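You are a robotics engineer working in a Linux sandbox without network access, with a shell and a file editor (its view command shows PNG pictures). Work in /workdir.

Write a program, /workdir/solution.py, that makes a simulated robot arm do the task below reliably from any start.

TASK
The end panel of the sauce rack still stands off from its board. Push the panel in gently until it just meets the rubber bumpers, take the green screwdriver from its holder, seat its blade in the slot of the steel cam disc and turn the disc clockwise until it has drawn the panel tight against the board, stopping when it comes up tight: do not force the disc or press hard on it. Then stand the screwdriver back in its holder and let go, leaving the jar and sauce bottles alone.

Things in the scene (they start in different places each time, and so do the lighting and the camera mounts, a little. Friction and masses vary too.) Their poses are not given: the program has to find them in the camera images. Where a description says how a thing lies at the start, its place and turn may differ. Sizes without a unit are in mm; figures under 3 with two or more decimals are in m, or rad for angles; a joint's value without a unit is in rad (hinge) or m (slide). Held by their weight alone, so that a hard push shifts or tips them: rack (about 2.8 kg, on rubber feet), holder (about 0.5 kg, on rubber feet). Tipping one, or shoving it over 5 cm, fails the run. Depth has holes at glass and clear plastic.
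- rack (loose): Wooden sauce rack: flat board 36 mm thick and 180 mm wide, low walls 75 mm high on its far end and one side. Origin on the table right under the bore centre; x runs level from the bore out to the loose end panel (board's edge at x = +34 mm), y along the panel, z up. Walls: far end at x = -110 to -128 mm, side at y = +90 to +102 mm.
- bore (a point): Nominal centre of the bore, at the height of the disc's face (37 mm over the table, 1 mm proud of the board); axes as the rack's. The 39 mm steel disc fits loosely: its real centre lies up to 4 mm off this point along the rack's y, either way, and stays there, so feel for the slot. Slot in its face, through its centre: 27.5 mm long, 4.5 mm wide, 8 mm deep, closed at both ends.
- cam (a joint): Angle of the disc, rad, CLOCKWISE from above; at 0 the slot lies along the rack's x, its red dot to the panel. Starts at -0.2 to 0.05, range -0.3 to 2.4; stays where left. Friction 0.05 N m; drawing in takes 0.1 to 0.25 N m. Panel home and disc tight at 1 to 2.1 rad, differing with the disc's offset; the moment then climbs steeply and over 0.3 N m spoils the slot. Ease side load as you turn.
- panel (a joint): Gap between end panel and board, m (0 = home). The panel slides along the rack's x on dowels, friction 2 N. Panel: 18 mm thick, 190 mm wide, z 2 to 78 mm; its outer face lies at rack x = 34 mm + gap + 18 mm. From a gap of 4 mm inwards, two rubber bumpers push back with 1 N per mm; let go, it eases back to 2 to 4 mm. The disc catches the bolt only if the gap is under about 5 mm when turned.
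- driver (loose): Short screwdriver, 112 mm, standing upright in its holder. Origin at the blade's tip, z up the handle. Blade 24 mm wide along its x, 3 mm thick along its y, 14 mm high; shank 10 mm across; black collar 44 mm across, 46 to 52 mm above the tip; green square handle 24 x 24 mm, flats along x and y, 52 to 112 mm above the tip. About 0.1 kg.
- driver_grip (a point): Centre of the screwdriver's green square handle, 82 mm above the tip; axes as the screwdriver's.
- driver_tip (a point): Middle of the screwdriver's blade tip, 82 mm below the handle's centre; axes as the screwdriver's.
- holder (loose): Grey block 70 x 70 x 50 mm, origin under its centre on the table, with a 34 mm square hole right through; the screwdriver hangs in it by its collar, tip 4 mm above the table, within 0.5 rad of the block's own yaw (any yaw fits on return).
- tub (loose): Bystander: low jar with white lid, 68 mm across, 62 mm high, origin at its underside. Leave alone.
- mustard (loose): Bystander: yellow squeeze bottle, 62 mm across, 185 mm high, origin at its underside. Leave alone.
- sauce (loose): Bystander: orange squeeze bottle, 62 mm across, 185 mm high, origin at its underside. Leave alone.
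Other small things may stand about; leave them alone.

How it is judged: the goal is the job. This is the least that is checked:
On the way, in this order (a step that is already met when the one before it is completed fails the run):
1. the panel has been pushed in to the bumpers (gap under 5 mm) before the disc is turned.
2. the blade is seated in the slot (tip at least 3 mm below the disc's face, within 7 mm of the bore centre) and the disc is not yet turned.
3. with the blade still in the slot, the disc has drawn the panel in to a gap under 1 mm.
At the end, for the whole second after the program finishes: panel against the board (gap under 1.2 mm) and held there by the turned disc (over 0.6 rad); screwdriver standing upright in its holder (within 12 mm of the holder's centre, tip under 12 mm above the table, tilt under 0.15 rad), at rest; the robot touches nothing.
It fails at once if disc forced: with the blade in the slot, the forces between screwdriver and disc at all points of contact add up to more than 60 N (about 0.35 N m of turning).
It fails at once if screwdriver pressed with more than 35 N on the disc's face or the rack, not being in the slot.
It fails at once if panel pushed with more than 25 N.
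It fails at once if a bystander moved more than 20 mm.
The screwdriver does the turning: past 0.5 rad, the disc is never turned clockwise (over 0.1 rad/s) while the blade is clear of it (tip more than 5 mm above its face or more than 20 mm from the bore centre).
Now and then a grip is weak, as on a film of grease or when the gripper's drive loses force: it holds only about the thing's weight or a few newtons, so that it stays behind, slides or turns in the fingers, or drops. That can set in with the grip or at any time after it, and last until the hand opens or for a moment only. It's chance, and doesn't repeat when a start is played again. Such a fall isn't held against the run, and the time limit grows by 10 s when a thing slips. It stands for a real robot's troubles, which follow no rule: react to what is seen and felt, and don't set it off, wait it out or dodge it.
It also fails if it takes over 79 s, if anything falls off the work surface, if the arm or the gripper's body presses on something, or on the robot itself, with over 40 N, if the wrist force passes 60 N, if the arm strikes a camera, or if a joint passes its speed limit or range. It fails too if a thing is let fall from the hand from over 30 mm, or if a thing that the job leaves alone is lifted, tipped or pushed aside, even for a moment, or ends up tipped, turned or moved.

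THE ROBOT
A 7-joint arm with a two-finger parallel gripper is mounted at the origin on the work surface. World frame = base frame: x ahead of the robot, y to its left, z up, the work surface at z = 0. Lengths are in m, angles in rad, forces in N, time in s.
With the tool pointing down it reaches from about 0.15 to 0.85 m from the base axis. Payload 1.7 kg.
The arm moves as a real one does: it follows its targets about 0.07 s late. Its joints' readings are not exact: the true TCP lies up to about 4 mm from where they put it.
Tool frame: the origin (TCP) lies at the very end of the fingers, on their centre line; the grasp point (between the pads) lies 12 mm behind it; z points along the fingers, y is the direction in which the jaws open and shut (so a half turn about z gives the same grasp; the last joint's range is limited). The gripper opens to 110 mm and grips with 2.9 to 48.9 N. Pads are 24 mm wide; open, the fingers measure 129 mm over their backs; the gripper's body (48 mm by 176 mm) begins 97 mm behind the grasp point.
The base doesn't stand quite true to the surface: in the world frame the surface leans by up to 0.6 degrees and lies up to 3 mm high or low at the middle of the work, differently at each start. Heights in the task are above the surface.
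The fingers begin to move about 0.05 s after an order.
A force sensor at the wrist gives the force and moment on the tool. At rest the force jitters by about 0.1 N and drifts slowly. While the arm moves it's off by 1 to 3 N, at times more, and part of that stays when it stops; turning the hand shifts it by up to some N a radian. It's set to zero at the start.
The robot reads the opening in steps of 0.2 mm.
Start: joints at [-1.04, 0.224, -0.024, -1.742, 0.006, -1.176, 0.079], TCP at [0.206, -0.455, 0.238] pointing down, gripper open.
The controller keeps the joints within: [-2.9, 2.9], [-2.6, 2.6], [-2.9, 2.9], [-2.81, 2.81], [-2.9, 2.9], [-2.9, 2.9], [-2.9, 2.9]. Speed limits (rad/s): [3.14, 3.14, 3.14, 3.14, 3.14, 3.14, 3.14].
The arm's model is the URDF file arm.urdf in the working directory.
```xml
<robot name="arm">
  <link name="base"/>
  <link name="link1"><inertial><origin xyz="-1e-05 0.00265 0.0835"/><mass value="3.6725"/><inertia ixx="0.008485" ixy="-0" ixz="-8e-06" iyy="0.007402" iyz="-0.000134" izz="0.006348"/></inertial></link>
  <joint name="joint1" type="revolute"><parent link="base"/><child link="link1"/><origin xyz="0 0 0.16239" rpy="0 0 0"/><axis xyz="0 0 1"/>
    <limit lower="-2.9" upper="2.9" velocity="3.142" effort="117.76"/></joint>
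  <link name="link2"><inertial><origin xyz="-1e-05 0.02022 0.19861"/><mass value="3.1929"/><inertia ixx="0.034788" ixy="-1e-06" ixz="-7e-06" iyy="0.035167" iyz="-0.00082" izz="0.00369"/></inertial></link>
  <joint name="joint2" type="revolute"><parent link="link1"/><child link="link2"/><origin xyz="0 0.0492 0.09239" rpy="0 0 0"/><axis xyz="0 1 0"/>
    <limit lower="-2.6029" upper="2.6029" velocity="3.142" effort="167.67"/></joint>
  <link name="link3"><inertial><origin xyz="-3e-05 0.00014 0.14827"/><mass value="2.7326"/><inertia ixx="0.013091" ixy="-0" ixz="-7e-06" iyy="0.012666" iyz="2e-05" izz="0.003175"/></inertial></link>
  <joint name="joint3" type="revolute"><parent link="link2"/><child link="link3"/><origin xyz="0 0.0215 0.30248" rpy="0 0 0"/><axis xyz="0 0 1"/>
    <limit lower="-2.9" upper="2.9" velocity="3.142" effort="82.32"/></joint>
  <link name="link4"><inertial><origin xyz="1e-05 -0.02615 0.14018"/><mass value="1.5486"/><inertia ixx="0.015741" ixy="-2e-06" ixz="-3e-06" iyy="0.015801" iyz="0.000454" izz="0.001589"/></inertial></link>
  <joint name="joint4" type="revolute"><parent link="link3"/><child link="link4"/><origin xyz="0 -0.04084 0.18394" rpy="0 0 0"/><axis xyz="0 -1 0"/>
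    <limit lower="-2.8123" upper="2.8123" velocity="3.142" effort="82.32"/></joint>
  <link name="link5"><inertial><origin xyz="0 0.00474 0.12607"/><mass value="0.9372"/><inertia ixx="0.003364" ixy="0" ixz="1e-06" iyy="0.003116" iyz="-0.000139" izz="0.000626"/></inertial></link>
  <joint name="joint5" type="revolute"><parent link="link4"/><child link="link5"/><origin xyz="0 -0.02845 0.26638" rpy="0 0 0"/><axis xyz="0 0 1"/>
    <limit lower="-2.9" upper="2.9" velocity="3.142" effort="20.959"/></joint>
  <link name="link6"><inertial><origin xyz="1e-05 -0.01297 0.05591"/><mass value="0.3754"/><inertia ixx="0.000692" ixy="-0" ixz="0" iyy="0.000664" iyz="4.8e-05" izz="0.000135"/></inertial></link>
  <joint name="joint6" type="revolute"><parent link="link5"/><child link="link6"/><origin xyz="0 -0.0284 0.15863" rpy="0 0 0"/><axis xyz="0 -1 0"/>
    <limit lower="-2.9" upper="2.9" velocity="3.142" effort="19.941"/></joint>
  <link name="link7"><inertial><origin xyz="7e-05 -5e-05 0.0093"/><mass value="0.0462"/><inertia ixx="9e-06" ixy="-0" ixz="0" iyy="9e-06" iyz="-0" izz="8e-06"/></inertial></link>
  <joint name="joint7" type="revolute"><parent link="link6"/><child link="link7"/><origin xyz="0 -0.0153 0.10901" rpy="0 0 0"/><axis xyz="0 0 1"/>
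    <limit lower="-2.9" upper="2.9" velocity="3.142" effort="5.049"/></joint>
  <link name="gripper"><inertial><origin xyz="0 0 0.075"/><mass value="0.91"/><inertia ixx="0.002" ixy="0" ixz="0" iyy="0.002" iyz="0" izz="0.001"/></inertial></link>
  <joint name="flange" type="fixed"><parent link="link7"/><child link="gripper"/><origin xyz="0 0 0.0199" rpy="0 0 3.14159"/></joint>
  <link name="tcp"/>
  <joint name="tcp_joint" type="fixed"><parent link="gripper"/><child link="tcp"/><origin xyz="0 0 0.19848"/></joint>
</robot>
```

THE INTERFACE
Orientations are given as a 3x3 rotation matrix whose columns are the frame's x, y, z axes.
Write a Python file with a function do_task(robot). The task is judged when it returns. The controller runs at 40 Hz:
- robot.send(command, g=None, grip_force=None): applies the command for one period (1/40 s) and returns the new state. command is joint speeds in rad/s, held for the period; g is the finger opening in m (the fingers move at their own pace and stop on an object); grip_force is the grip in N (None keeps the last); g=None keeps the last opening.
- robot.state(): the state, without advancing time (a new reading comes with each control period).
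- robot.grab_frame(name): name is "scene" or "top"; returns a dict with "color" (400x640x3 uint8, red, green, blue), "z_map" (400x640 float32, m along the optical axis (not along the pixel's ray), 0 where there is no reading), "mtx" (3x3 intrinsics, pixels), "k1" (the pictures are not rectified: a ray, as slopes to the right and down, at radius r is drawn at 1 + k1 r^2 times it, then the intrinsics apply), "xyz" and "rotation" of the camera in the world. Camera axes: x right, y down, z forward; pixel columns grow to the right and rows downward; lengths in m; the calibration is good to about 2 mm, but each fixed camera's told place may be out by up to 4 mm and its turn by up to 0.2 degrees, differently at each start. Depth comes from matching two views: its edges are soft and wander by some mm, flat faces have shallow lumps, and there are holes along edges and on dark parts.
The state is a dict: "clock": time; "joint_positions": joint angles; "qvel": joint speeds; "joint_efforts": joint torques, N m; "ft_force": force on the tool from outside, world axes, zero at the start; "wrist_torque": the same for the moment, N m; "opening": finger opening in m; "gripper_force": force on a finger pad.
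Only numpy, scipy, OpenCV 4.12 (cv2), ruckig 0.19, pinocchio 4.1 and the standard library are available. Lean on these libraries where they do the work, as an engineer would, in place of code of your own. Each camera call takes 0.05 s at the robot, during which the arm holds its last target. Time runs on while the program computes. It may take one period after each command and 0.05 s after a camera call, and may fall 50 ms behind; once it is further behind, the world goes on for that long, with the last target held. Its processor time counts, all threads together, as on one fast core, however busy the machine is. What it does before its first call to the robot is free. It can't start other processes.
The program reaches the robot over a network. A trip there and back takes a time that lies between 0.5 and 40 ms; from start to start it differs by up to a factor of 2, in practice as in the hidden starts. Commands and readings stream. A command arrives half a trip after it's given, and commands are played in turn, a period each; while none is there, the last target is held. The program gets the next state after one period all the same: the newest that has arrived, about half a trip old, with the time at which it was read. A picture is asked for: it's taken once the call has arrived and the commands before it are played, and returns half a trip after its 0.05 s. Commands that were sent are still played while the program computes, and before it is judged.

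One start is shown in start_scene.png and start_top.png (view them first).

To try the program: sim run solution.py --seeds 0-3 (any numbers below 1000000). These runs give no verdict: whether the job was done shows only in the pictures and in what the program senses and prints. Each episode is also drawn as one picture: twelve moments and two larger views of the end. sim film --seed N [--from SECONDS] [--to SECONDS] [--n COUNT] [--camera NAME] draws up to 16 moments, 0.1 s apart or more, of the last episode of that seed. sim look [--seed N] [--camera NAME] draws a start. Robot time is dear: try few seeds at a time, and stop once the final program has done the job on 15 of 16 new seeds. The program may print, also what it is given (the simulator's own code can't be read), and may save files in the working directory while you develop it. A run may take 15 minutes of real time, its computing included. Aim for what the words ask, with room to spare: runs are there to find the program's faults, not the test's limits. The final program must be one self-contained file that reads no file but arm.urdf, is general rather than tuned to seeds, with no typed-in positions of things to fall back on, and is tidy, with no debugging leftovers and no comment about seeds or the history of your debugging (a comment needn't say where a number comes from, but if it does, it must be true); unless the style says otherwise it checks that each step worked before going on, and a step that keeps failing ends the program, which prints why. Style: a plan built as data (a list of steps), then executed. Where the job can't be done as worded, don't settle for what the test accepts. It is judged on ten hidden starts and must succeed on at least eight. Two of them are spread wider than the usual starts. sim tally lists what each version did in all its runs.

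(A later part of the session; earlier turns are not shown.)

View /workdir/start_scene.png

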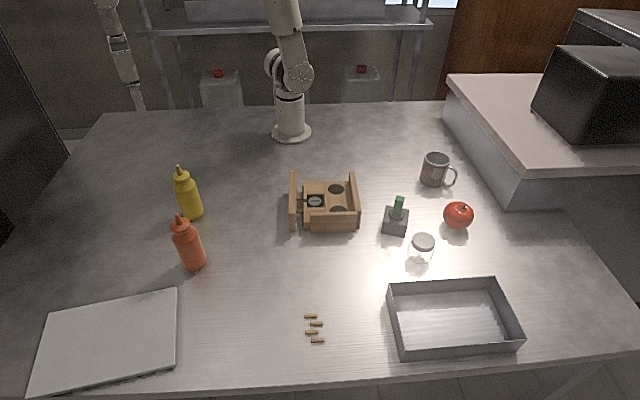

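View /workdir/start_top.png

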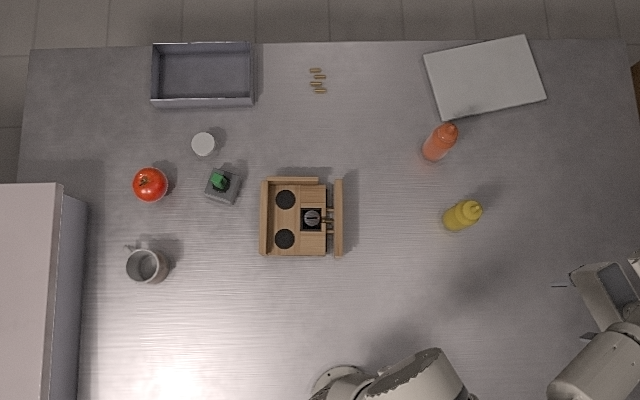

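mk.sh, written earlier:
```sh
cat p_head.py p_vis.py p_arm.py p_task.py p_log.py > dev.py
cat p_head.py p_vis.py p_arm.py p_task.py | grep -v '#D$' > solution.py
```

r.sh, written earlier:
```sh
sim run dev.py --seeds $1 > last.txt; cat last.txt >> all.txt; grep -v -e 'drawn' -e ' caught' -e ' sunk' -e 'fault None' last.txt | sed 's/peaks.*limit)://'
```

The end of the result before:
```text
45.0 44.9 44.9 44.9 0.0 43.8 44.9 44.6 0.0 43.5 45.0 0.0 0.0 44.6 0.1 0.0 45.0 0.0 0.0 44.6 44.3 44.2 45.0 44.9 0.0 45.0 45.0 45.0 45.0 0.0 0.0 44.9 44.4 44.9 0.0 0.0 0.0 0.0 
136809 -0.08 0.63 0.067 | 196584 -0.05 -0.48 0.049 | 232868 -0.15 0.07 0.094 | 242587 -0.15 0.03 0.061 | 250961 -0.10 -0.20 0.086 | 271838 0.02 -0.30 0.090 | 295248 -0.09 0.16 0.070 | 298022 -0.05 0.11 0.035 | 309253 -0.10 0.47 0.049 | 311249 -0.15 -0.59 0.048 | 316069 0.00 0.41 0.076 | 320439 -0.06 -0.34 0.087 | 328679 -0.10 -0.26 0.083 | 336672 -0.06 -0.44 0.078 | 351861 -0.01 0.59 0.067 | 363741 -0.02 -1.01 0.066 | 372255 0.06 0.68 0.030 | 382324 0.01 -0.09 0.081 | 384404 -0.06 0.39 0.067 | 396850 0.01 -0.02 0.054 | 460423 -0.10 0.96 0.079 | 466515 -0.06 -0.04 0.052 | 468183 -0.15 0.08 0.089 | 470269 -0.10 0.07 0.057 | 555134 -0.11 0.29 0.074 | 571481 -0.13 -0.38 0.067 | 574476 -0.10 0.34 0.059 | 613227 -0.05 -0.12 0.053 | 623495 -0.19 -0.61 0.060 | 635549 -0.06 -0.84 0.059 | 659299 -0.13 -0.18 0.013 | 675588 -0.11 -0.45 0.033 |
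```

```bash
cd /workdir; sim run solution.py --seeds 100-107 | sed 's/peaks.*limit)://'
```

```text
seed 100: ran (42.47 s, 1.13 s of it while the program computed)
   {'wrist_N': 7.32, 'joint_speed': 0.63}
  printed:
    Seen: panel gap 0.5 mm, screwdriver 0.5 mm from the holder's middle.
    Done: the disc came up tight at 1.67 rad and the screwdriver is back in its holder.
seed 101: ran (50.41 s, 1.11 s of it while the program computed)
   {'wrist_N': 6.05, 'joint_speed': 0.47}
  printed:
    Could not touch the disc: the grip has gone weak.
    Seen: panel gap 0.1 mm, screwdriver 1.0 mm from the holder's middle.
    Done: the disc came up tight at 1.71 rad and the screwdriver is back in its holder.
seed 102: ran (41.88 s, 0.94 s of it while the program computed)
   {'wrist_N': 6.39, 'joint_speed': 0.62}
  printed:
    Seen: panel gap 0.6 mm, screwdriver 1.2 mm from the holder's middle.
    Done: the disc came up tight at 1.30 rad and the screwdriver is back in its holder.
seed 103: ran (42.82 s, 1.0 s of it while the program computed)
   {'wrist_N': 7.67, 'joint_speed': 0.42}
  printed:
    Seen: panel gap 0.3 mm, screwdriver 0.1 mm from the holder's middle.
    Done: the disc came up tight at 1.23 rad and the screwdriver is back in its holder.
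seed 104: ran (45.03 s, 0.93 s of it while the program computed)
   {'wrist_N': 8.28, 'joint_speed': 0.58}
  printed:
    Seen: panel gap 0.2 mm, screwdriver 0.7 mm from the holder's middle.
    Done: the disc came up tight at 1.73 rad and the screwdriver is back in its holder.
seed 105: ran (42.08 s, 0.91 s of it while the program computed)
   {'wrist_N': 6.23, 'joint_speed': 0.62}
  printed:
    Seen: panel gap 0.6 mm, screwdriver 0.1 mm from the holder's middle.
    Done: the disc came up tight at 1.64 rad and the screwdriver is back in its holder.
seed 106: ran (43.2 s, 1.21 s of it while the program computed)
   {'wrist_N': 6.25, 'joint_speed': 0.65}
  printed:
    Seen: panel gap 1.2 mm, screwdriver 0.6 mm from the holder's middle.
    Done: the disc came up tight at 1.65 rad and the screwdriver is back in its holder.
seed 107: ran (42.38 s, 0.99 s of it while the program computed)
   {'wrist_N': 6.55, 'joint_speed': 0.69}
  printed:
    Seen: panel gap -0.3 mm, screwdriver 0.6 mm from the holder's middle.
    Done: the disc came up tight at 1.23 rad and the screwdriver is back in its holder.
seed 100 drawn, picture: /workdir/pics/film_98_100.png
seed 101 drawn, picture: /workdir/pics/film_98_101.png
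seed 102 drawn, picture: /workdir/pics/film_98_102.png
seed 103 drawn, picture: /workdir/pics/film_98_103.png
seed 104 drawn, picture: /workdir/pics/film_98_104.png
seed 105 drawn, picture: /workdir/pics/film_98_105.png
seed 106 drawn, picture: /workdir/pics/film_98_106.png
seed 107 drawn, picture: /workdir/pics/film_98_107.png
8 run
```

View /workdir/pics/film_98_101.png

View /workdir/pics/film_98_104.png

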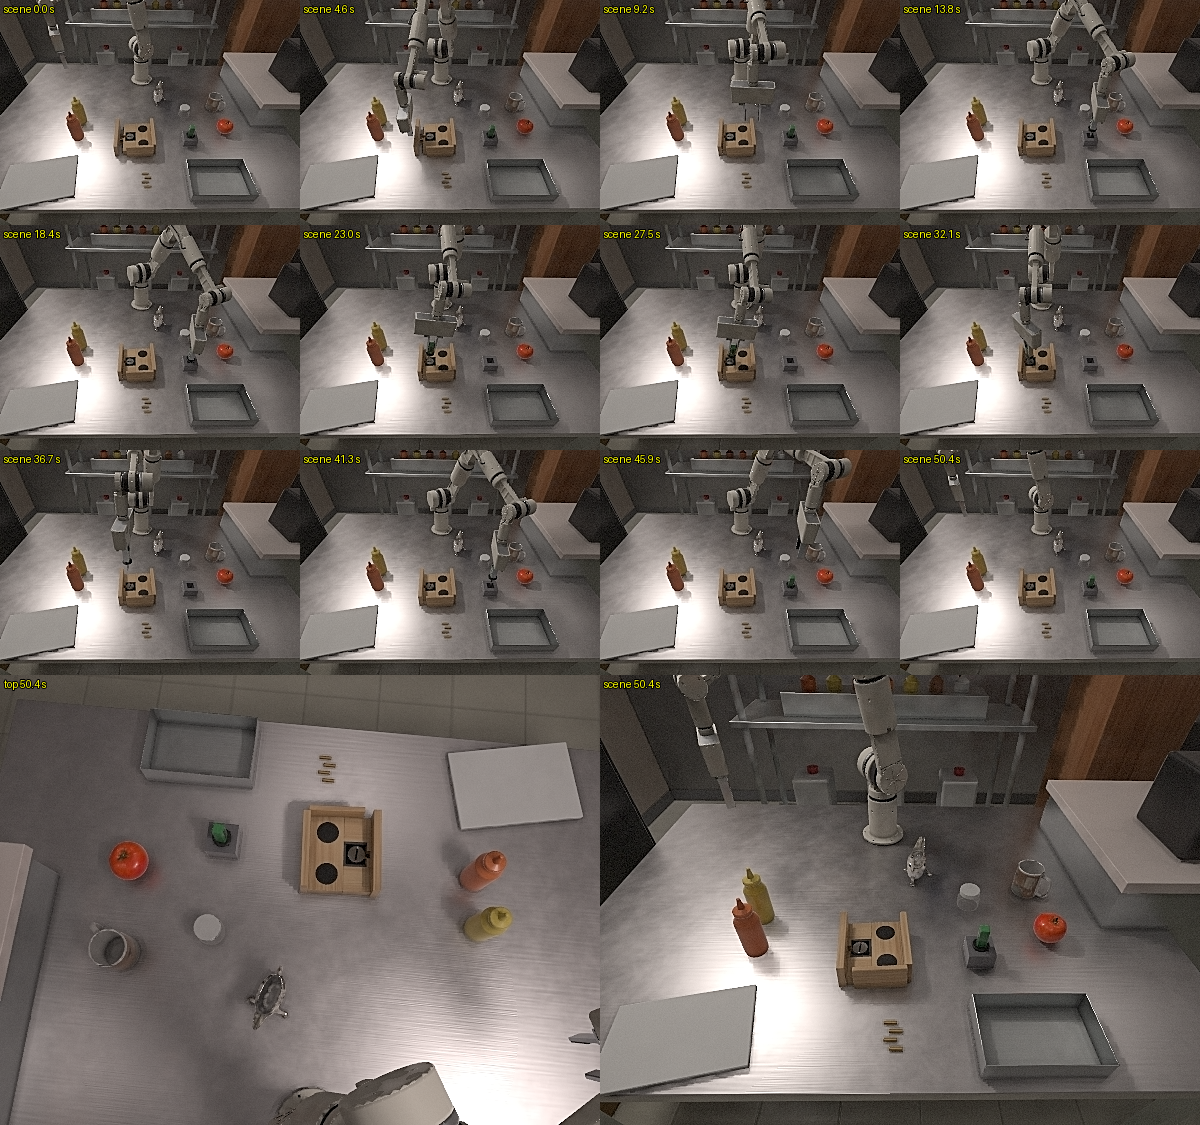

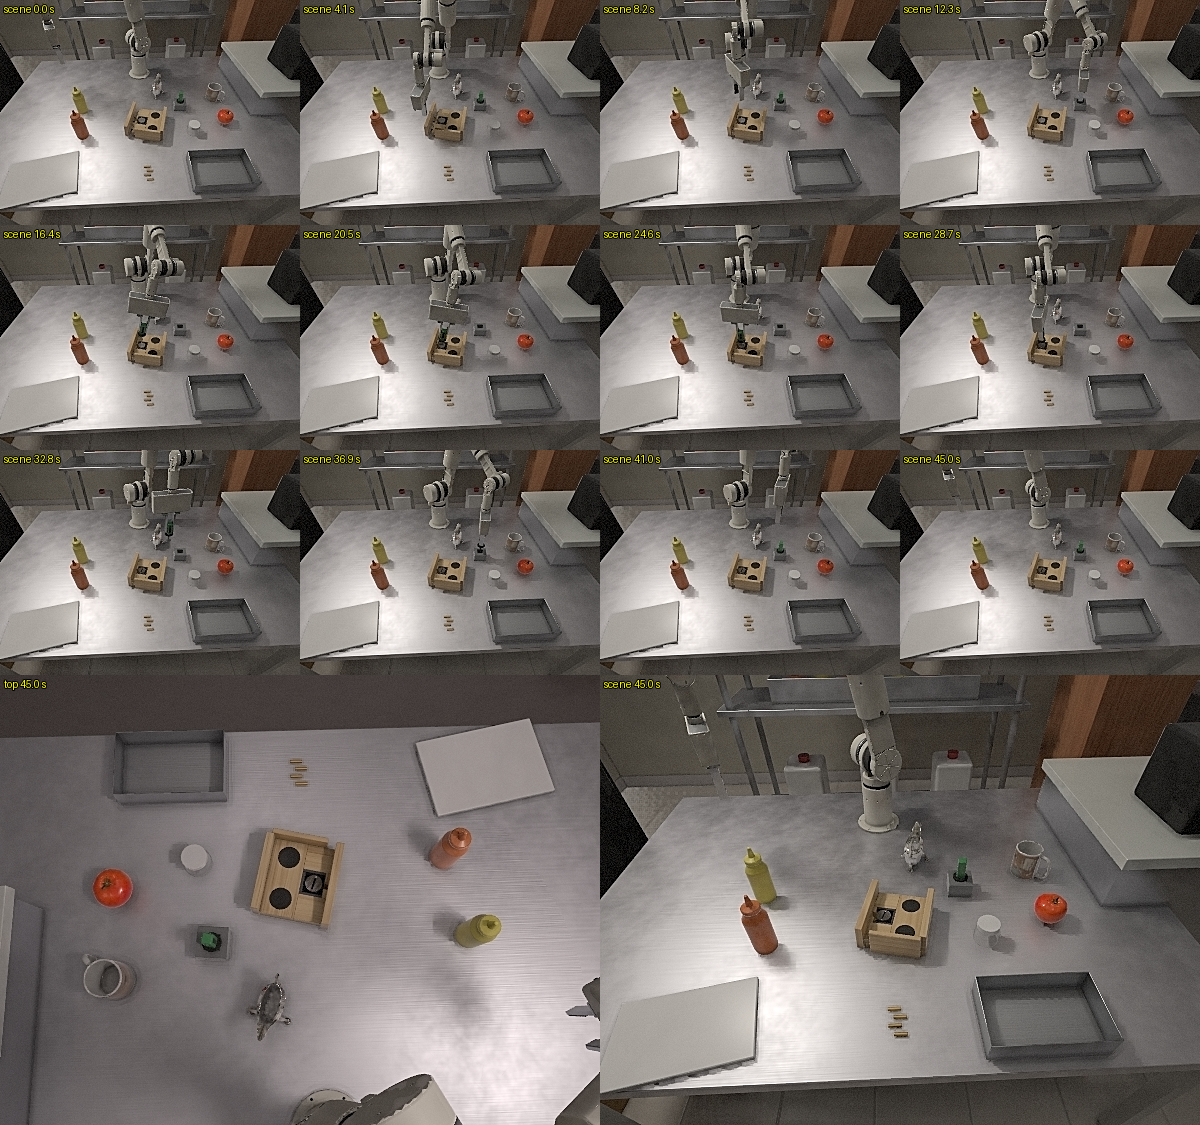

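```bash
cd /workdir && md5sum solution.py && sim run solution.py --seeds 108-115 2>&1 | tail -150
```

```text
4c51cf3602bdf233ac10ab88ad15aaf0  solution.py
seed 108: ran (43.78 s, 1.16 s of it while the program computed)
  peaks (forces smoothed over 0.04 s; joint_speed as a share of its limit): {'wrist_N': 5.86, 'joint_speed': 0.66}
  printed:
    Seen: panel gap 0.4 mm, screwdriver 0.6 mm from the holder's middle.
    Done: the disc came up tight at 1.91 rad and the screwdriver is back in its holder.
seed 109: ran (43.48 s, 1.07 s of it while the program computed)
  peaks (forces smoothed over 0.04 s; joint_speed as a share of its limit): {'wrist_N': 8.26, 'joint_speed': 0.73}
  printed:
    Seen: panel gap 0.3 mm, screwdriver 1.0 mm from the holder's middle.
    Done: the disc came up tight at 1.91 rad and the screwdriver is back in its holder.
seed 110: ran (67.16 s, 0.99 s of it while the program computed)
  peaks (forces smoothed over 0.04 s; joint_speed as a share of its limit): {'wrist_N': 13.84, 'joint_speed': 0.5}
  printed:
    Could not take the screwdriver: the grip has gone weak.
    Could not find the slot: the grip has gone weak.
    Seen: panel gap -0.1 mm, screwdriver 0.4 mm from the holder's middle.
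    Done: the disc came up tight at 1.92 rad and the screwdriver is back in its holder.
seed 111: ran (6.41 s, 1.27 s of it while the program computed)
  peaks (forces smoothed over 0.04 s; joint_speed as a share of its limit): {'wrist_N': 1.02, 'joint_speed': 0.09}
  printed:
    Could not push the panel in: there is no room for the fingers outside the panel.
    Could not push the panel in: there is no room for the fingers outside the panel.
    Could not push the panel in: there is no room for the fingers outside the panel.
    Giving up, as this step keeps failing.
seed 112: stopped at 79.00 s: out of time (79.0 s, 0.97 s of it while the program computed)
  peaks (forces smoothed over 0.04 s; joint_speed as a share of its limit): {'wrist_N': 8.4, 'joint_speed': 0.61}
  printed:
    Could not seat the blade: the blade is not seated in the slot.
    Could not seat the blade: the blade is not seated in the slot.
seed 113: ran (44.89 s, 1.05 s of it while the program computed)
  peaks (forces smoothed over 0.04 s; joint_speed as a share of its limit): {'wrist_N': 6.14, 'joint_speed': 0.51}
  printed:
    Seen: panel gap 0.5 mm, screwdriver 0.2 mm from the holder's middle.
    Done: the disc came up tight at 1.81 rad and the screwdriver is back in its holder.
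seed 114: ran (40.78 s, 1.03 s of it while the program computed)
  peaks (forces smoothed over 0.04 s; joint_speed as a share of its limit): {'wrist_N': 9.34, 'joint_speed': 0.75}
  printed:
    Seen: panel gap 0.7 mm, screwdriver 1.4 mm from the holder's middle.
    Done: the disc came up tight at 1.15 rad and the screwdriver is back in its holder.
seed 115: ran (45.86 s, 1.06 s of it while the program computed)
  peaks (forces smoothed over 0.04 s; joint_speed as a share of its limit): {'wrist_N': 6.9, 'joint_speed': 0.47}
  printed:
    Seen: panel gap -0.1 mm, screwdriver 0.7 mm from the holder's middle.
    Done: the disc came up tight at 1.78 rad and the screwdriver is back in its holder.
seed 108 drawn, picture: /workdir/pics/film_106_108.png
seed 109 drawn, picture: /workdir/pics/film_106_109.png
seed 110 drawn, picture: /workdir/pics/film_106_110.png
seed 111 drawn, picture: /workdir/pics/film_106_111.png
seed 112 drawn, picture: /workdir/pics/film_106_112.png
seed 113 drawn, picture: /workdir/pics/film_106_113.png
seed 114 drawn, picture: /workdir/pics/film_106_114.png
seed 115 drawn, picture: /workdir/pics/film_106_115.png
8 run
```

View /workdir/pics/film_106_111.png

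View /workdir/pics/film_106_112.png

```bash
cd /workdir && cat p_head.py p_vis.py
```

```bash
cd /workdir && cat p_arm.py; cat mk.sh r.sh p_log.py pl.py
```

```bash
cd /workdir && head -c 29000 p_task.py
```

```bash
cd /workdir && tail -c +29001 p_task.py
```

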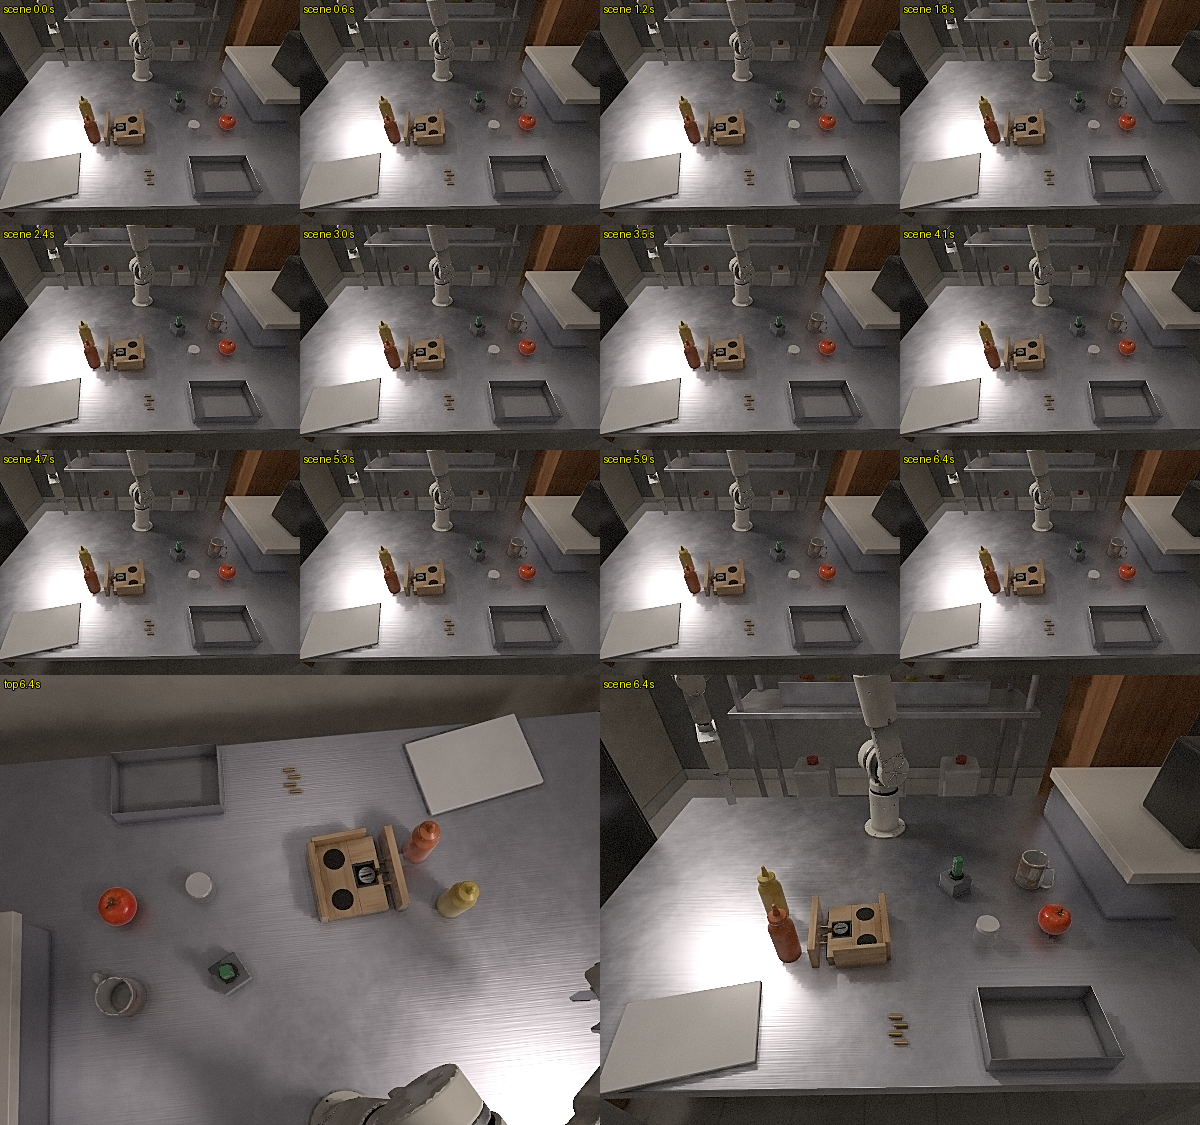

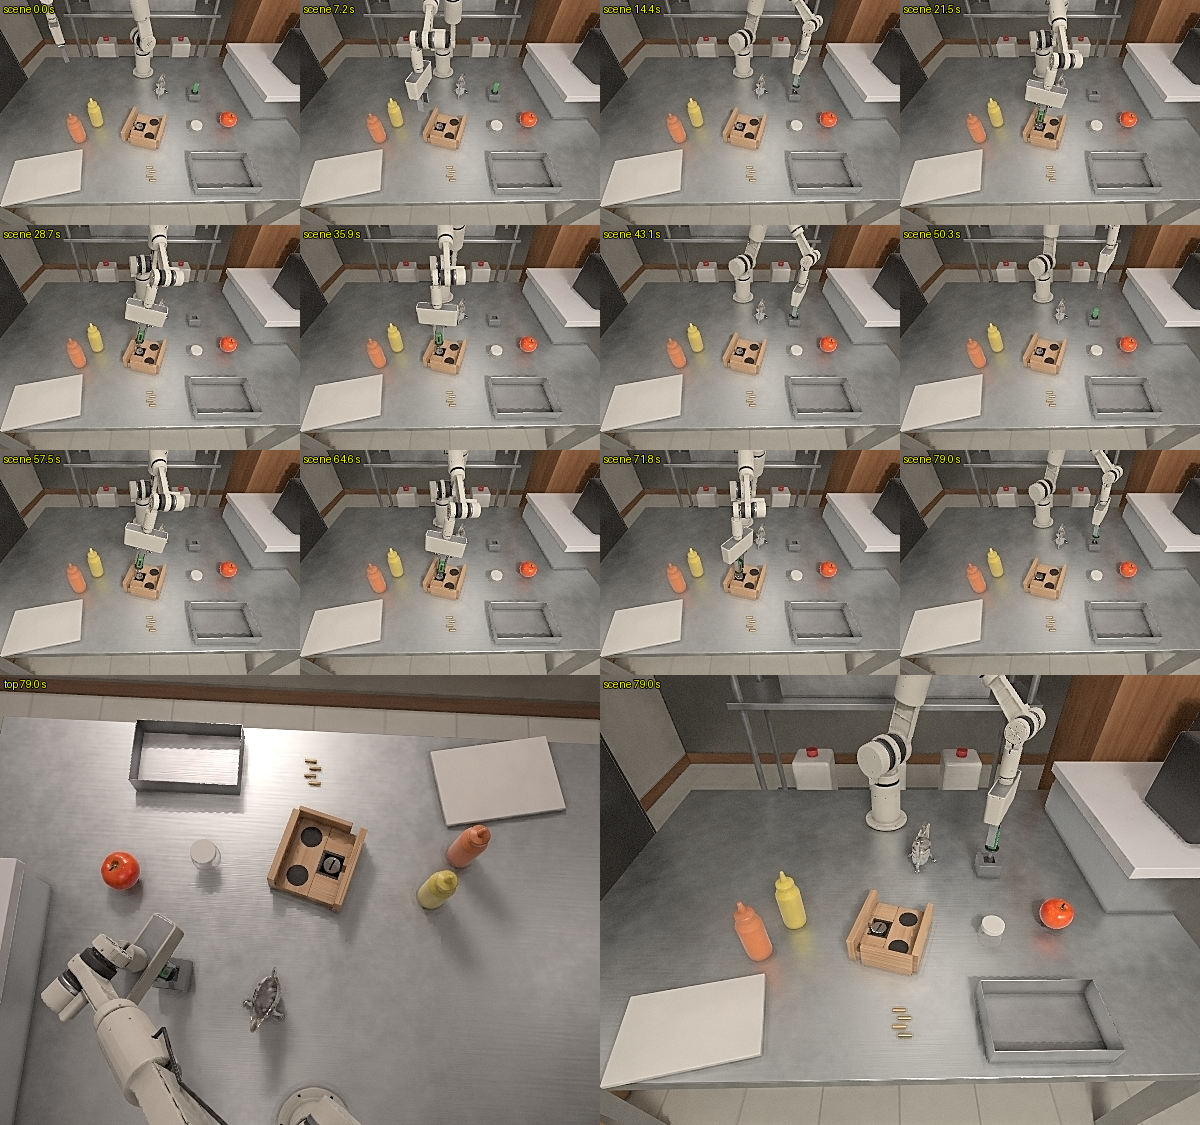

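```text
"""Push the sauce rack's end panel in, lock it by turning the cam disc with the screwdriver, and put that back.

The top camera gives the layout to about a centimetre, and touch does the rest: the panel's bumpers and the first
finger to meet the handle correct the camera's error, one corner of the leaning blade finds the slot, and the
moment at the wrist tells when the disc is tight. PLAN, at the end, lists the steps.
"""
from collections import Counter, deque, namedtuple
from itertools import product

import cv2
import numpy as np
import pinocchio as pin
from ruckig import InputParameter, Ruckig, Trajectory
from scipy.optimize import least_squares
from scipy.special import ndtr

cv2.setNumThreads(1)

MM = 1e-3
DT = 1 / 40
X, Y, Z = np.eye(3)

# Rack, in its own frame.
BOARD_TOP = 36 * MM
DISC_FACE = 37 * MM
DISC_RADIUS = 19.5 * MM
SLOT_LENGTH, SLOT_WIDTH, SLOT_DEPTH = 27.5 * MM, 4.5 * MM, 8 * MM
PANEL_HOME = 34 * MM
PANEL_THICKNESS = 18 * MM
PANEL_TOP = 78 * MM
# Marks on the board: two round black pads and the dark pocket round the disc.
PAD_X, PAD_Y, PAD_RADIUS = -68 * MM, 50 * MM, 25 * MM
POCKET_X, POCKET_Y = (-28 * MM, 22 * MM), (-28 * MM, 28 * MM)

# Screwdriver, from its tip.
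BLADE_WIDTH = 24 * MM
COLLAR_RADIUS, COLLAR_Z = 22 * MM, (46 * MM, 52 * MM)
HANDLE_WIDTH, HANDLE_Z = 24 * MM, (52 * MM, 112 * MM)
HANDLE_MIDDLE = 82 * MM
HANDLE_AS_SEEN = 21.5 * MM   # the pictures show it a little narrower than it is
HOLDER_WIDTH, HOLDER_TOP = 70 * MM, 50 * MM
HANGING_TIP = 4 * MM


class StepFailed(Exception):
    pass


# ---------------------------------------------------------------- geometry

def rotation(vector):
    return pin.exp3(np.asarray(vector, float))


def pose(position, yaw=0.0):
    return pin.SE3(rotation(yaw * Z), np.asarray(position, float))


def shifted(frame, offset):
    return pin.SE3(frame.rotation, frame.translation + offset)


def place(frame, points):
    return np.asarray(points) @ frame.rotation.T + frame.translation


def unit(vector):
    return vector / np.linalg.norm(vector)


def heading(vector):
    return np.arctan2(vector[1], vector[0])


def wrap(angle, period=2 * np.pi):
    return (angle + period / 2) % period - period / 2


def span(width):
    return -width / 2, width / 2


def box(xs, ys, zs):
    return np.array([(x, y, z) for x in xs for y in ys for z in zs])


def cylinder(radius, zs, x=0.0, y=0.0):
    angles = np.linspace(0, 2 * np.pi, 24, endpoint=False)
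    return np.array([(x + radius * np.cos(a), y + radius * np.sin(a), z) for a in angles for z in zs])


HANDLE = box(span(HANDLE_AS_SEEN), span(HANDLE_AS_SEEN), HANDLE_Z)
COLLAR = cylinder(COLLAR_RADIUS, COLLAR_Z)


# ---------------------------------------------------------------- vision

class View:
    """A few frames of one camera, averaged."""

    def __init__(self, frames):
        first = frames[0]
        self.origin, self.axes = first["xyz"], first["rotation"]
        self.mtx = first["mtx"]
        self.distortion = np.array([first["k1"], 0, 0, 0])
        self.color = np.mean([f["color"] for f in frames], axis=0, dtype=np.float32)
        depths = np.array([f["z_map"] for f in frames])
        self.depth = depths.sum(0) / np.maximum((depths > 0).sum(0), 1)

    def project(self, points):
        local = (np.asarray(points) - self.origin) @ self.axes
        slopes = local[..., :2] / local[..., 2:]
        slopes = slopes * (1 + self.distortion[0] * (slopes ** 2).sum(-1, keepdims=True))
        return slopes * np.diag(self.mtx)[:2] + self.mtx[:2, 2]

    def rays(self, pixels):
        slopes = cv2.undistortPoints(np.reshape(pixels, (-1, 1, 2)).astype(float), self.mtx, self.distortion)
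        return np.c_[slopes[:, 0], np.ones(len(slopes))] @ self.axes.T

    def relief(self):
        """Points on and over the table, with their heights taken from it, and their pixels."""
        v, u = np.nonzero(self.depth > 0)
        pixels = np.c_[u, v]
        points = self.origin + self.rays(pixels) * self.depth[v, u, None]
        plane = table_plane(points)
        points[:, 2] -= points[:, :2] @ plane[:2] + plane[2]
        keep = (np.linalg.norm(points[:, :2], axis=1) < 1.0) & (points[:, 2] > -0.02) & (points[:, 2] < 0.22)
        return points[keep], pixels[keep]

    def colors(self, pixels):
        return self.color[pixels[:, 1], pixels[:, 0]]

    def sample(self, frame, xs, ys, zs):
        """Colours on a flat grid of points, given by their coordinates in a frame; rows run along y."""
        grid = np.stack(np.meshgrid(xs, ys, zs), -1).reshape(len(ys), -1, 3)
        at = self.project(place(frame, grid)).astype(np.float32)
        return cv2.remap(self.color, at[..., 0], at[..., 1], cv2.INTER_LINEAR)

    def pixels_in(self, solid, margin=0):
        mask = np.zeros(self.depth.shape, np.uint8)
        cv2.fillConvexPoly(mask, cv2.convexHull(np.round(self.project(solid)).astype(np.int32)), 1)
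        v, u = np.nonzero(cv2.dilate(mask, np.ones((2 * margin + 1,) * 2, np.uint8)))
        return np.c_[u, v]

    def cover(self, solid, pixels, blur=0.6):
        """How much of each pixel a convex solid covers."""
        corners = self.project(solid)
        hull = corners[cv2.convexHull(corners.astype(np.float32), returnPoints=False)[:, 0]]
        edges = np.roll(hull, -1, axis=0) - hull
        normals = edges[:, ::-1] * [1, -1] / (np.linalg.norm(edges, axis=1, keepdims=True) + 1e-12)
        return ndtr(-(pixels @ normals.T - (hull * normals).sum(1)).max(1) / blur)


def greenness(color):
    red, green, blue = np.moveaxis(color, -1, 0)
    return (green - np.maximum(red, blue)) / (green + 20)


def woodness(color):
    red, _, blue = np.moveaxis(color, -1, 0)
    return (red - blue) / (red + 20)


def paint_error(view, solids, pixels, values, backdrop=None, blur=0.6):
    """Picture minus a painting of the solids (back to front), each in the flat shade that suits best."""
    layers = np.ones((len(pixels), 1)) if backdrop is None else backdrop
    for solid in solids:
        cover = view.cover(solid, pixels, blur)[:, None]
        layers = np.c_[layers * (1 - cover), cover]
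    paints = np.linalg.solve(layers.T @ layers + 1e-6 * np.eye(layers.shape[1]), layers.T @ values)
    return (values - layers @ paints).ravel()


def fit(error, start, scale, noise):
    """Robust least squares; scale is a small step of each parameter."""
    start, scale = np.array(start, float), np.array(scale)
    result = least_squares(lambda x: error(start + (x - 10) * scale), np.full(len(start), 10.0),
                           loss="soft_l1", f_scale=noise, diff_step=0.01, xtol=1e-3, max_nfev=20)
    return start + (result.x - 10) * scale, result.cost


def table_plane(points):
    """Coefficients of z = a x + b y + c, from the points in reach that lie near z = 0."""
    reach = np.linalg.norm(points[:, :2], axis=1)
    points = points[(points[:, 0] > 0.2) & (reach < 0.85) & (abs(points[:, 2]) < 0.025)][::5]
    design = np.c_[points[:, :2], np.ones(len(points))]
    keep = np.ones(len(points), bool)
    for limit in (0.010, 0.006, 0.004, 0.004):
        plane = np.linalg.lstsq(design[keep], points[keep, 2], rcond=None)[0]
        keep = abs(design @ plane - points[:, 2]) < limit
    return plane


def rough_rack(points, colors):
    """Rack pose (x, y, yaw) from matching its relief against the wood-coloured points."""
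    cell, half = 4 * MM, 45
    wood = points[(woodness(colors) > 0.15) & (greenness(colors) < -0.05) & (greenness(colors) > -0.4)
                  & (points[:, 2] > 0.025) & (points[:, 2] < 0.09)]
    if len(wood) < 1000:
        raise StepFailed("no rack in view")
    centre = np.median(wood[:, :2], axis=0)
    for _ in range(3):
        centre = wood[np.linalg.norm(wood[:, :2] - centre, axis=1) < 0.14, :2].mean(0)
    size = 2 * half + 31
    index = np.round((wood[:, :2] - centre) / cell).astype(int) + size // 2
    inside = ((index >= 0) & (index < size)).all(1)
    relief = np.zeros((size, size), np.float32)
    np.maximum.at(relief, (index[inside, 1], index[inside, 0]), wood[inside, 2])
    middle = -30 * MM
    fixed = [((-110, 34), (-90, 90), BOARD_TOP), ((-128, -110), (-90, 90), 0.075), ((-110, 10), (90, 102), 0.075)]
    best = (-1, None)
    for yaw, gap in product(np.arange(-np.pi, np.pi, 0.06), (4, 14, 24, 34)):
        model = np.zeros((2 * half + 1,) * 2, np.float32)
        for xs, ys, height in [*fixed, ((34 + gap, 52 + gap), (-95, 95), PANEL_TOP)]:
            corners = place(pose([0, 0, 0], yaw), box(xs, ys, [0]) * MM - middle * X)[:, :2] / cell + half
            cv2.fillConvexPoly(model, cv2.convexHull(np.round(corners * 16).astype(np.int32)), height, shift=4)
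        _, score, _, at = cv2.minMaxLoc(cv2.matchTemplate(relief, model, cv2.TM_CCOEFF_NORMED))
        if score > best[0]:
            xy = centre + (np.array(at) - 15) * cell - middle * np.array([np.cos(yaw), np.sin(yaw)])
            best = (score, [*xy, yaw])
    if best[0] < 0.6:
        raise StepFailed("the wooden thing in view does not match the rack")
    return best[1]


def fit_rack(view, guess):
    """Rack pose (x, y, yaw) that lays the board's dark marks on the picture."""
    face = [BOARD_TOP]
    marks = [cylinder(PAD_RADIUS, face, PAD_X, PAD_Y), cylinder(PAD_RADIUS, face, PAD_X, -PAD_Y),
             box(POCKET_X, POCKET_Y, face)]
    for blur in (2.0, 0.6):
        rack = pose([*guess[:2], 0], guess[2])
        pixels = view.pixels_in(place(rack, box((-0.1, 0.019), span(0.164), face)))
        pixels = pixels[view.cover(place(rack, cylinder(DISC_RADIUS + 5 * MM, face)), pixels) < 0.5]
        color = view.colors(pixels)
        values = woodness(color) if blur > 1 else color[:, 0] / np.median(color[:, 0]) / 2
        guess, _ = fit(lambda p: paint_error(view, [place(pose([*p[:2], 0], p[2]), m) for m in marks],
                                             pixels, values, blur=blur), guess, [MM, MM, 0.01], 0.05)
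    return guess


def fit_disc(view, rack, angle):
    """Disc centre (x, y) in the rack's frame and the slot's anticlockwise angle from the rack's x."""
    face = [DISC_FACE]
    slot = box(span(SLOT_LENGTH), span(SLOT_WIDTH), face)
    pixels = view.pixels_in(place(rack, box((-0.023, 0.019), span(0.049), face)))
    values = np.log(view.colors(pixels).mean(1) + 30)

    def error(p):
        # The last parameter lets the slot's dark streak shift sideways, as it does when seen at a slant.
        disc = rack * pose([p[0], p[1], 0], p[2])
        return paint_error(view, [place(disc, cylinder(DISC_RADIUS, face)), place(disc * pose(p[3] * Y), slot)],
                           pixels, values)

    starts = [[0, y * MM, angle + turn, 0] for y in range(-5, 6) for turn in (-0.2, 0, 0.2)]
    return fit(error, min(starts, key=lambda p: (error(p) ** 2).sum()), [MM, MM, 0.05, MM], 0.15)[0][:3]


def fit_gap(view, rack, points):
    """Gap between panel and board: roughly from depth, then from where the wood's colour ends."""
    local = place(rack.inverse(), points)
    top = local[(abs(local[:, 0] - 0.075) < 0.05) & (abs(local[:, 1]) < 0.07) & (abs(local[:, 2] - PANEL_TOP) < 0.012)]
    if len(top) < 100:
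        raise StepFailed("the panel is not in view")
    xs = np.median(top[:, 0]) + np.arange(0, 25, 0.2) * MM
    profile = view.sample(rack, xs, np.linspace(-0.075, 0.075, 60), [PANEL_TOP]).mean(0)
    wood = profile[:, 0] - profile[:, 2]
    edge = xs[np.argmax(wood < (wood[0] + wood[-1]) / 2)]
    # Where the camera sees the panel's shaded outer face, the colour fades about half way across it.
    camera = place(rack.inverse(), view.origin)
    face = max(0, (camera[0] - edge) / camera[2] * PANEL_TOP)
    return edge - face / 2 - PANEL_HOME - PANEL_THICKNESS


def fit_holder(points, near):
    """Holder pose from the outline of its top in the depth map."""
    top = points[(np.linalg.norm(points[:, :2] - near, axis=1) < 0.056) & (abs(points[:, 2] - HOLDER_TOP) < 0.007)]
    if len(top) < 150:
        raise StepFailed("no holder under the screwdriver")
    centre, _, angle = cv2.minAreaRect((top[:, :2] / MM).astype(np.float32))
    return pose([centre[0] * MM, centre[1] * MM, 0], np.radians(angle))


def sides_in_view(view, driver):
    """The handle's sides that a view sees: quarter turns from the screwdriver's x, frame, and how squarely."""
    for quarter in range(4):
        side = driver * pose([0, 0, 0], quarter * np.pi / 2)
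        sight = view.origin - place(side, [HANDLE_AS_SEEN / 2, 0, HANDLE_MIDDLE])
        squareness = sight @ side.rotation[:, 0] / np.linalg.norm(sight)
        if squareness > 0:
            yield quarter, side, squareness


def driver_solids(view, driver):
    """Collar and handle faces, back to front."""
    faces = [place(side, box([HANDLE_AS_SEEN / 2], span(HANDLE_AS_SEEN), HANDLE_Z))
             for _, side, _ in sides_in_view(view, driver)]
    return [place(driver, COLLAR), *faces, place(driver, HANDLE[1::2])]


def shades(view, pixels):
    """Pixel colours, with the shadows lifted."""
    return np.sqrt(view.colors(pixels))


def fit_hanging_driver(views, holder):
    """The screwdriver in its holder: its yaw (to a quarter turn) and its (x, y) as each view has it."""
    hanging = pose(holder.translation + HANGING_TIP * Z)
    scenes = []
    for view in views:
        pixels = view.pixels_in(place(hanging, HANDLE), margin=12)
        green = greenness(view.colors(pixels))
        if green.max() < 0.035:   # lost in glare
            continue
        weights = np.maximum(green - green.max() / 3, 0)
        ray = view.rays(weights @ pixels / weights.sum())[0]
        xy = (view.origin + ray * (HANGING_TIP + HANDLE_MIDDLE - view.origin[2]) / ray[2])[:2]
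        pixels = view.pixels_in(place(pose([*xy, HANGING_TIP]), np.r_[HANDLE, COLLAR]), margin=4)
        block = pin.SE3(holder.rotation, np.r_[xy, 0])
        cover = view.cover(place(block, box(span(HOLDER_WIDTH), span(HOLDER_WIDTH), [HOLDER_TOP])), pixels)
        scenes.append((view, xy, pixels, shades(view, pixels), np.c_[cover, 1 - cover]))

    def error(p):
        return np.concatenate([
            paint_error(view, driver_solids(view, pose([*xy, HANGING_TIP], p[0])), pixels, values, backdrop)
            for xy, (view, _, pixels, values, backdrop) in zip(p[1:].reshape(-1, 2), scenes)])

    places = np.ravel([scene[1] for scene in scenes])
    fits = [fit(error, [yaw, *places], [0.05] + [MM] * len(places), 0.7) for yaw in (-0.52, 0, 0.52)]
    best = min(fits, key=lambda f: f[1])[0]
    return best[0], best[1:].reshape(-1, 2)


def stripe_evidence(view, driver):
    """Positive if the handle's dark stripes are on its y sides, as they are when the blade lies along x."""
    evidence = 0.0
    for quarter, side, squareness in sides_in_view(view, driver):
        across = view.sample(side, [HANDLE_AS_SEEN / 2], np.linspace(-0.009, 0.009, 7),
                             HANDLE_MIDDLE + np.linspace(-0.016, 0.016, 9)).mean(1)
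        green = across[:, 1]
        dip = 1 - green[2:5].min() / min(green[:2].max(), green[5:].max())
        # Glare fades the stripe as it fades the green; a side seen at a slant shows little either way.
        expected = max(greenness(across).max(), 0.03)
        evidence += (1 if quarter % 2 else -1) * squareness ** 2 * (np.clip(dip, 0, expected) - expected / 2)
    return evidence


def green_patches(view, points, pixels):
    """The points of each green patch over the table, the greenest patch first."""
    green = greenness(view.color)
    _, labels = cv2.connectedComponents((green > 0.035 + max(np.median(green), 0)).astype(np.uint8))
    green, labels = green[pixels[:, 1], pixels[:, 0]], labels[pixels[:, 1], pixels[:, 0]]
    weights = np.bincount(labels, green * (labels > 0))
    for label in np.argsort(-weights)[:(weights > 2).sum()]:
        patch = labels == label
        yield points[patch & (green > 0.6 * np.percentile(green[patch], 90))]


def lying(middle, up):
    """Pose of a screwdriver lying on a flat of its handle, from the handle's middle and the way from tip to handle."""
    across = unit(np.cross(Z, up))
    return pin.SE3(np.c_[across, np.cross(up, across), up], middle - HANDLE_MIDDLE * up)


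def fit_fallen_driver(views, earlier, disagreement, handle):
    """Pose of a screwdriver out of its holder, from the points on its handle, the top and scene views,
    and the same views from before it got there."""
    centre, highest = np.median(handle, axis=0), np.percentile(handle[:, 2], 85)
    axis = np.linalg.svd(handle - handle.mean(0), full_matrices=False)[2][0]
    # Starting poses, each with its number of freedoms: the roll of a lying screwdriver is not fitted.
    starts = [(lying(centre - 0.01 * Z, up), 5) for up in (axis, -axis)]
    if highest > 0.1:
        starts += [(pose([*centre[:2], highest - HANDLE_Z[1]], yaw), 6) for yaw in (0, np.pi / 4)]
    else:
        views = views[:1]   # low down, it may be hidden from the scene camera
    extent = np.vstack([place(start, np.r_[HANDLE, COLLAR]) for start, _ in starts])
    scenes = []
    for view, before, shift in zip(views, earlier, (np.zeros(3), disagreement)):
        pixels = view.pixels_in(extent + shift, margin=5)
        scenes.append((view, shift, pixels, shades(view, pixels), np.c_[shades(before, pixels), np.ones(len(pixels))]))

    def moved(start, p):
        middle = pose(HANDLE_MIDDLE * Z)
        return start * middle * pin.exp6(np.pad(p, (0, 6 - len(p)))) * middle.inverse()

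    def error(driver):
        outside = abs(place(driver.inverse(), handle) - HANDLE_MIDDLE * Z) - np.ptp(HANDLE, axis=0) / 2
        painted = [paint_error(view, driver_solids(view, shifted(driver, shift)), pixels, values, backdrop)
                   for view, shift, pixels, values, backdrop in scenes]
        return np.concatenate([*painted, outside.max(1) / (3 * MM)])

    scale = [MM] * 3 + [0.03] * 3
    fits = [fit(lambda p: error(moved(start, p)), np.zeros(n), scale[:n], 0.7) for start, n in starts]
    best = np.argmin([cost for _, cost in fits])
    return settled(moved(starts[best][0], fits[best][0]))


def settled(driver):
    """On the table or the board, the screwdriver rests on its collar and the handle's end, at a known slope."""
    slope = -np.arctan((COLLAR_RADIUS - HANDLE_WIDTH / 2) / (HANDLE_Z[1] - COLLAR_Z[1]))
    middle, axis = place(driver, HANDLE_MIDDLE * Z), driver.rotation[:, 2]
    for surface in (0, BOARD_TOP):
        height = surface + (COLLAR_RADIUS + HANDLE_WIDTH / 2) / 2
        if abs(middle[2] - height) < 6 * MM and abs(np.arcsin(axis[2]) - slope) < 0.14:
            up = np.r_[np.cos(slope) * unit(axis[:2]), np.sin(slope)]
            return lying(np.r_[middle[:2], height], up)
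    return driver


class HeightMap:
    """The height of what stands on the table."""

    CELL, SIZE = 5 * MM, 440

    def __init__(self, points):
        self.heights = np.zeros((self.SIZE, self.SIZE), np.float32)
        np.maximum.at(self.heights, self.cells(points), points[:, 2])
        self.widened = {}

    def cells(self, points):
        return tuple(np.clip(np.round(points[:, :2] / self.CELL).astype(int) + self.SIZE // 2, 0, self.SIZE - 1).T)

    def clearance(self, points, radius):
        """The least height of the points above anything within a radius of them."""
        width = 2 * round(radius / self.CELL) + 1
        if width not in self.widened:
            disc = cv2.getStructuringElement(cv2.MORPH_ELLIPSE, (width, width))
            self.widened[width] = cv2.dilate(self.heights, disc)
        return (points[:, 2] - self.widened[width][self.cells(points)]).min()
```

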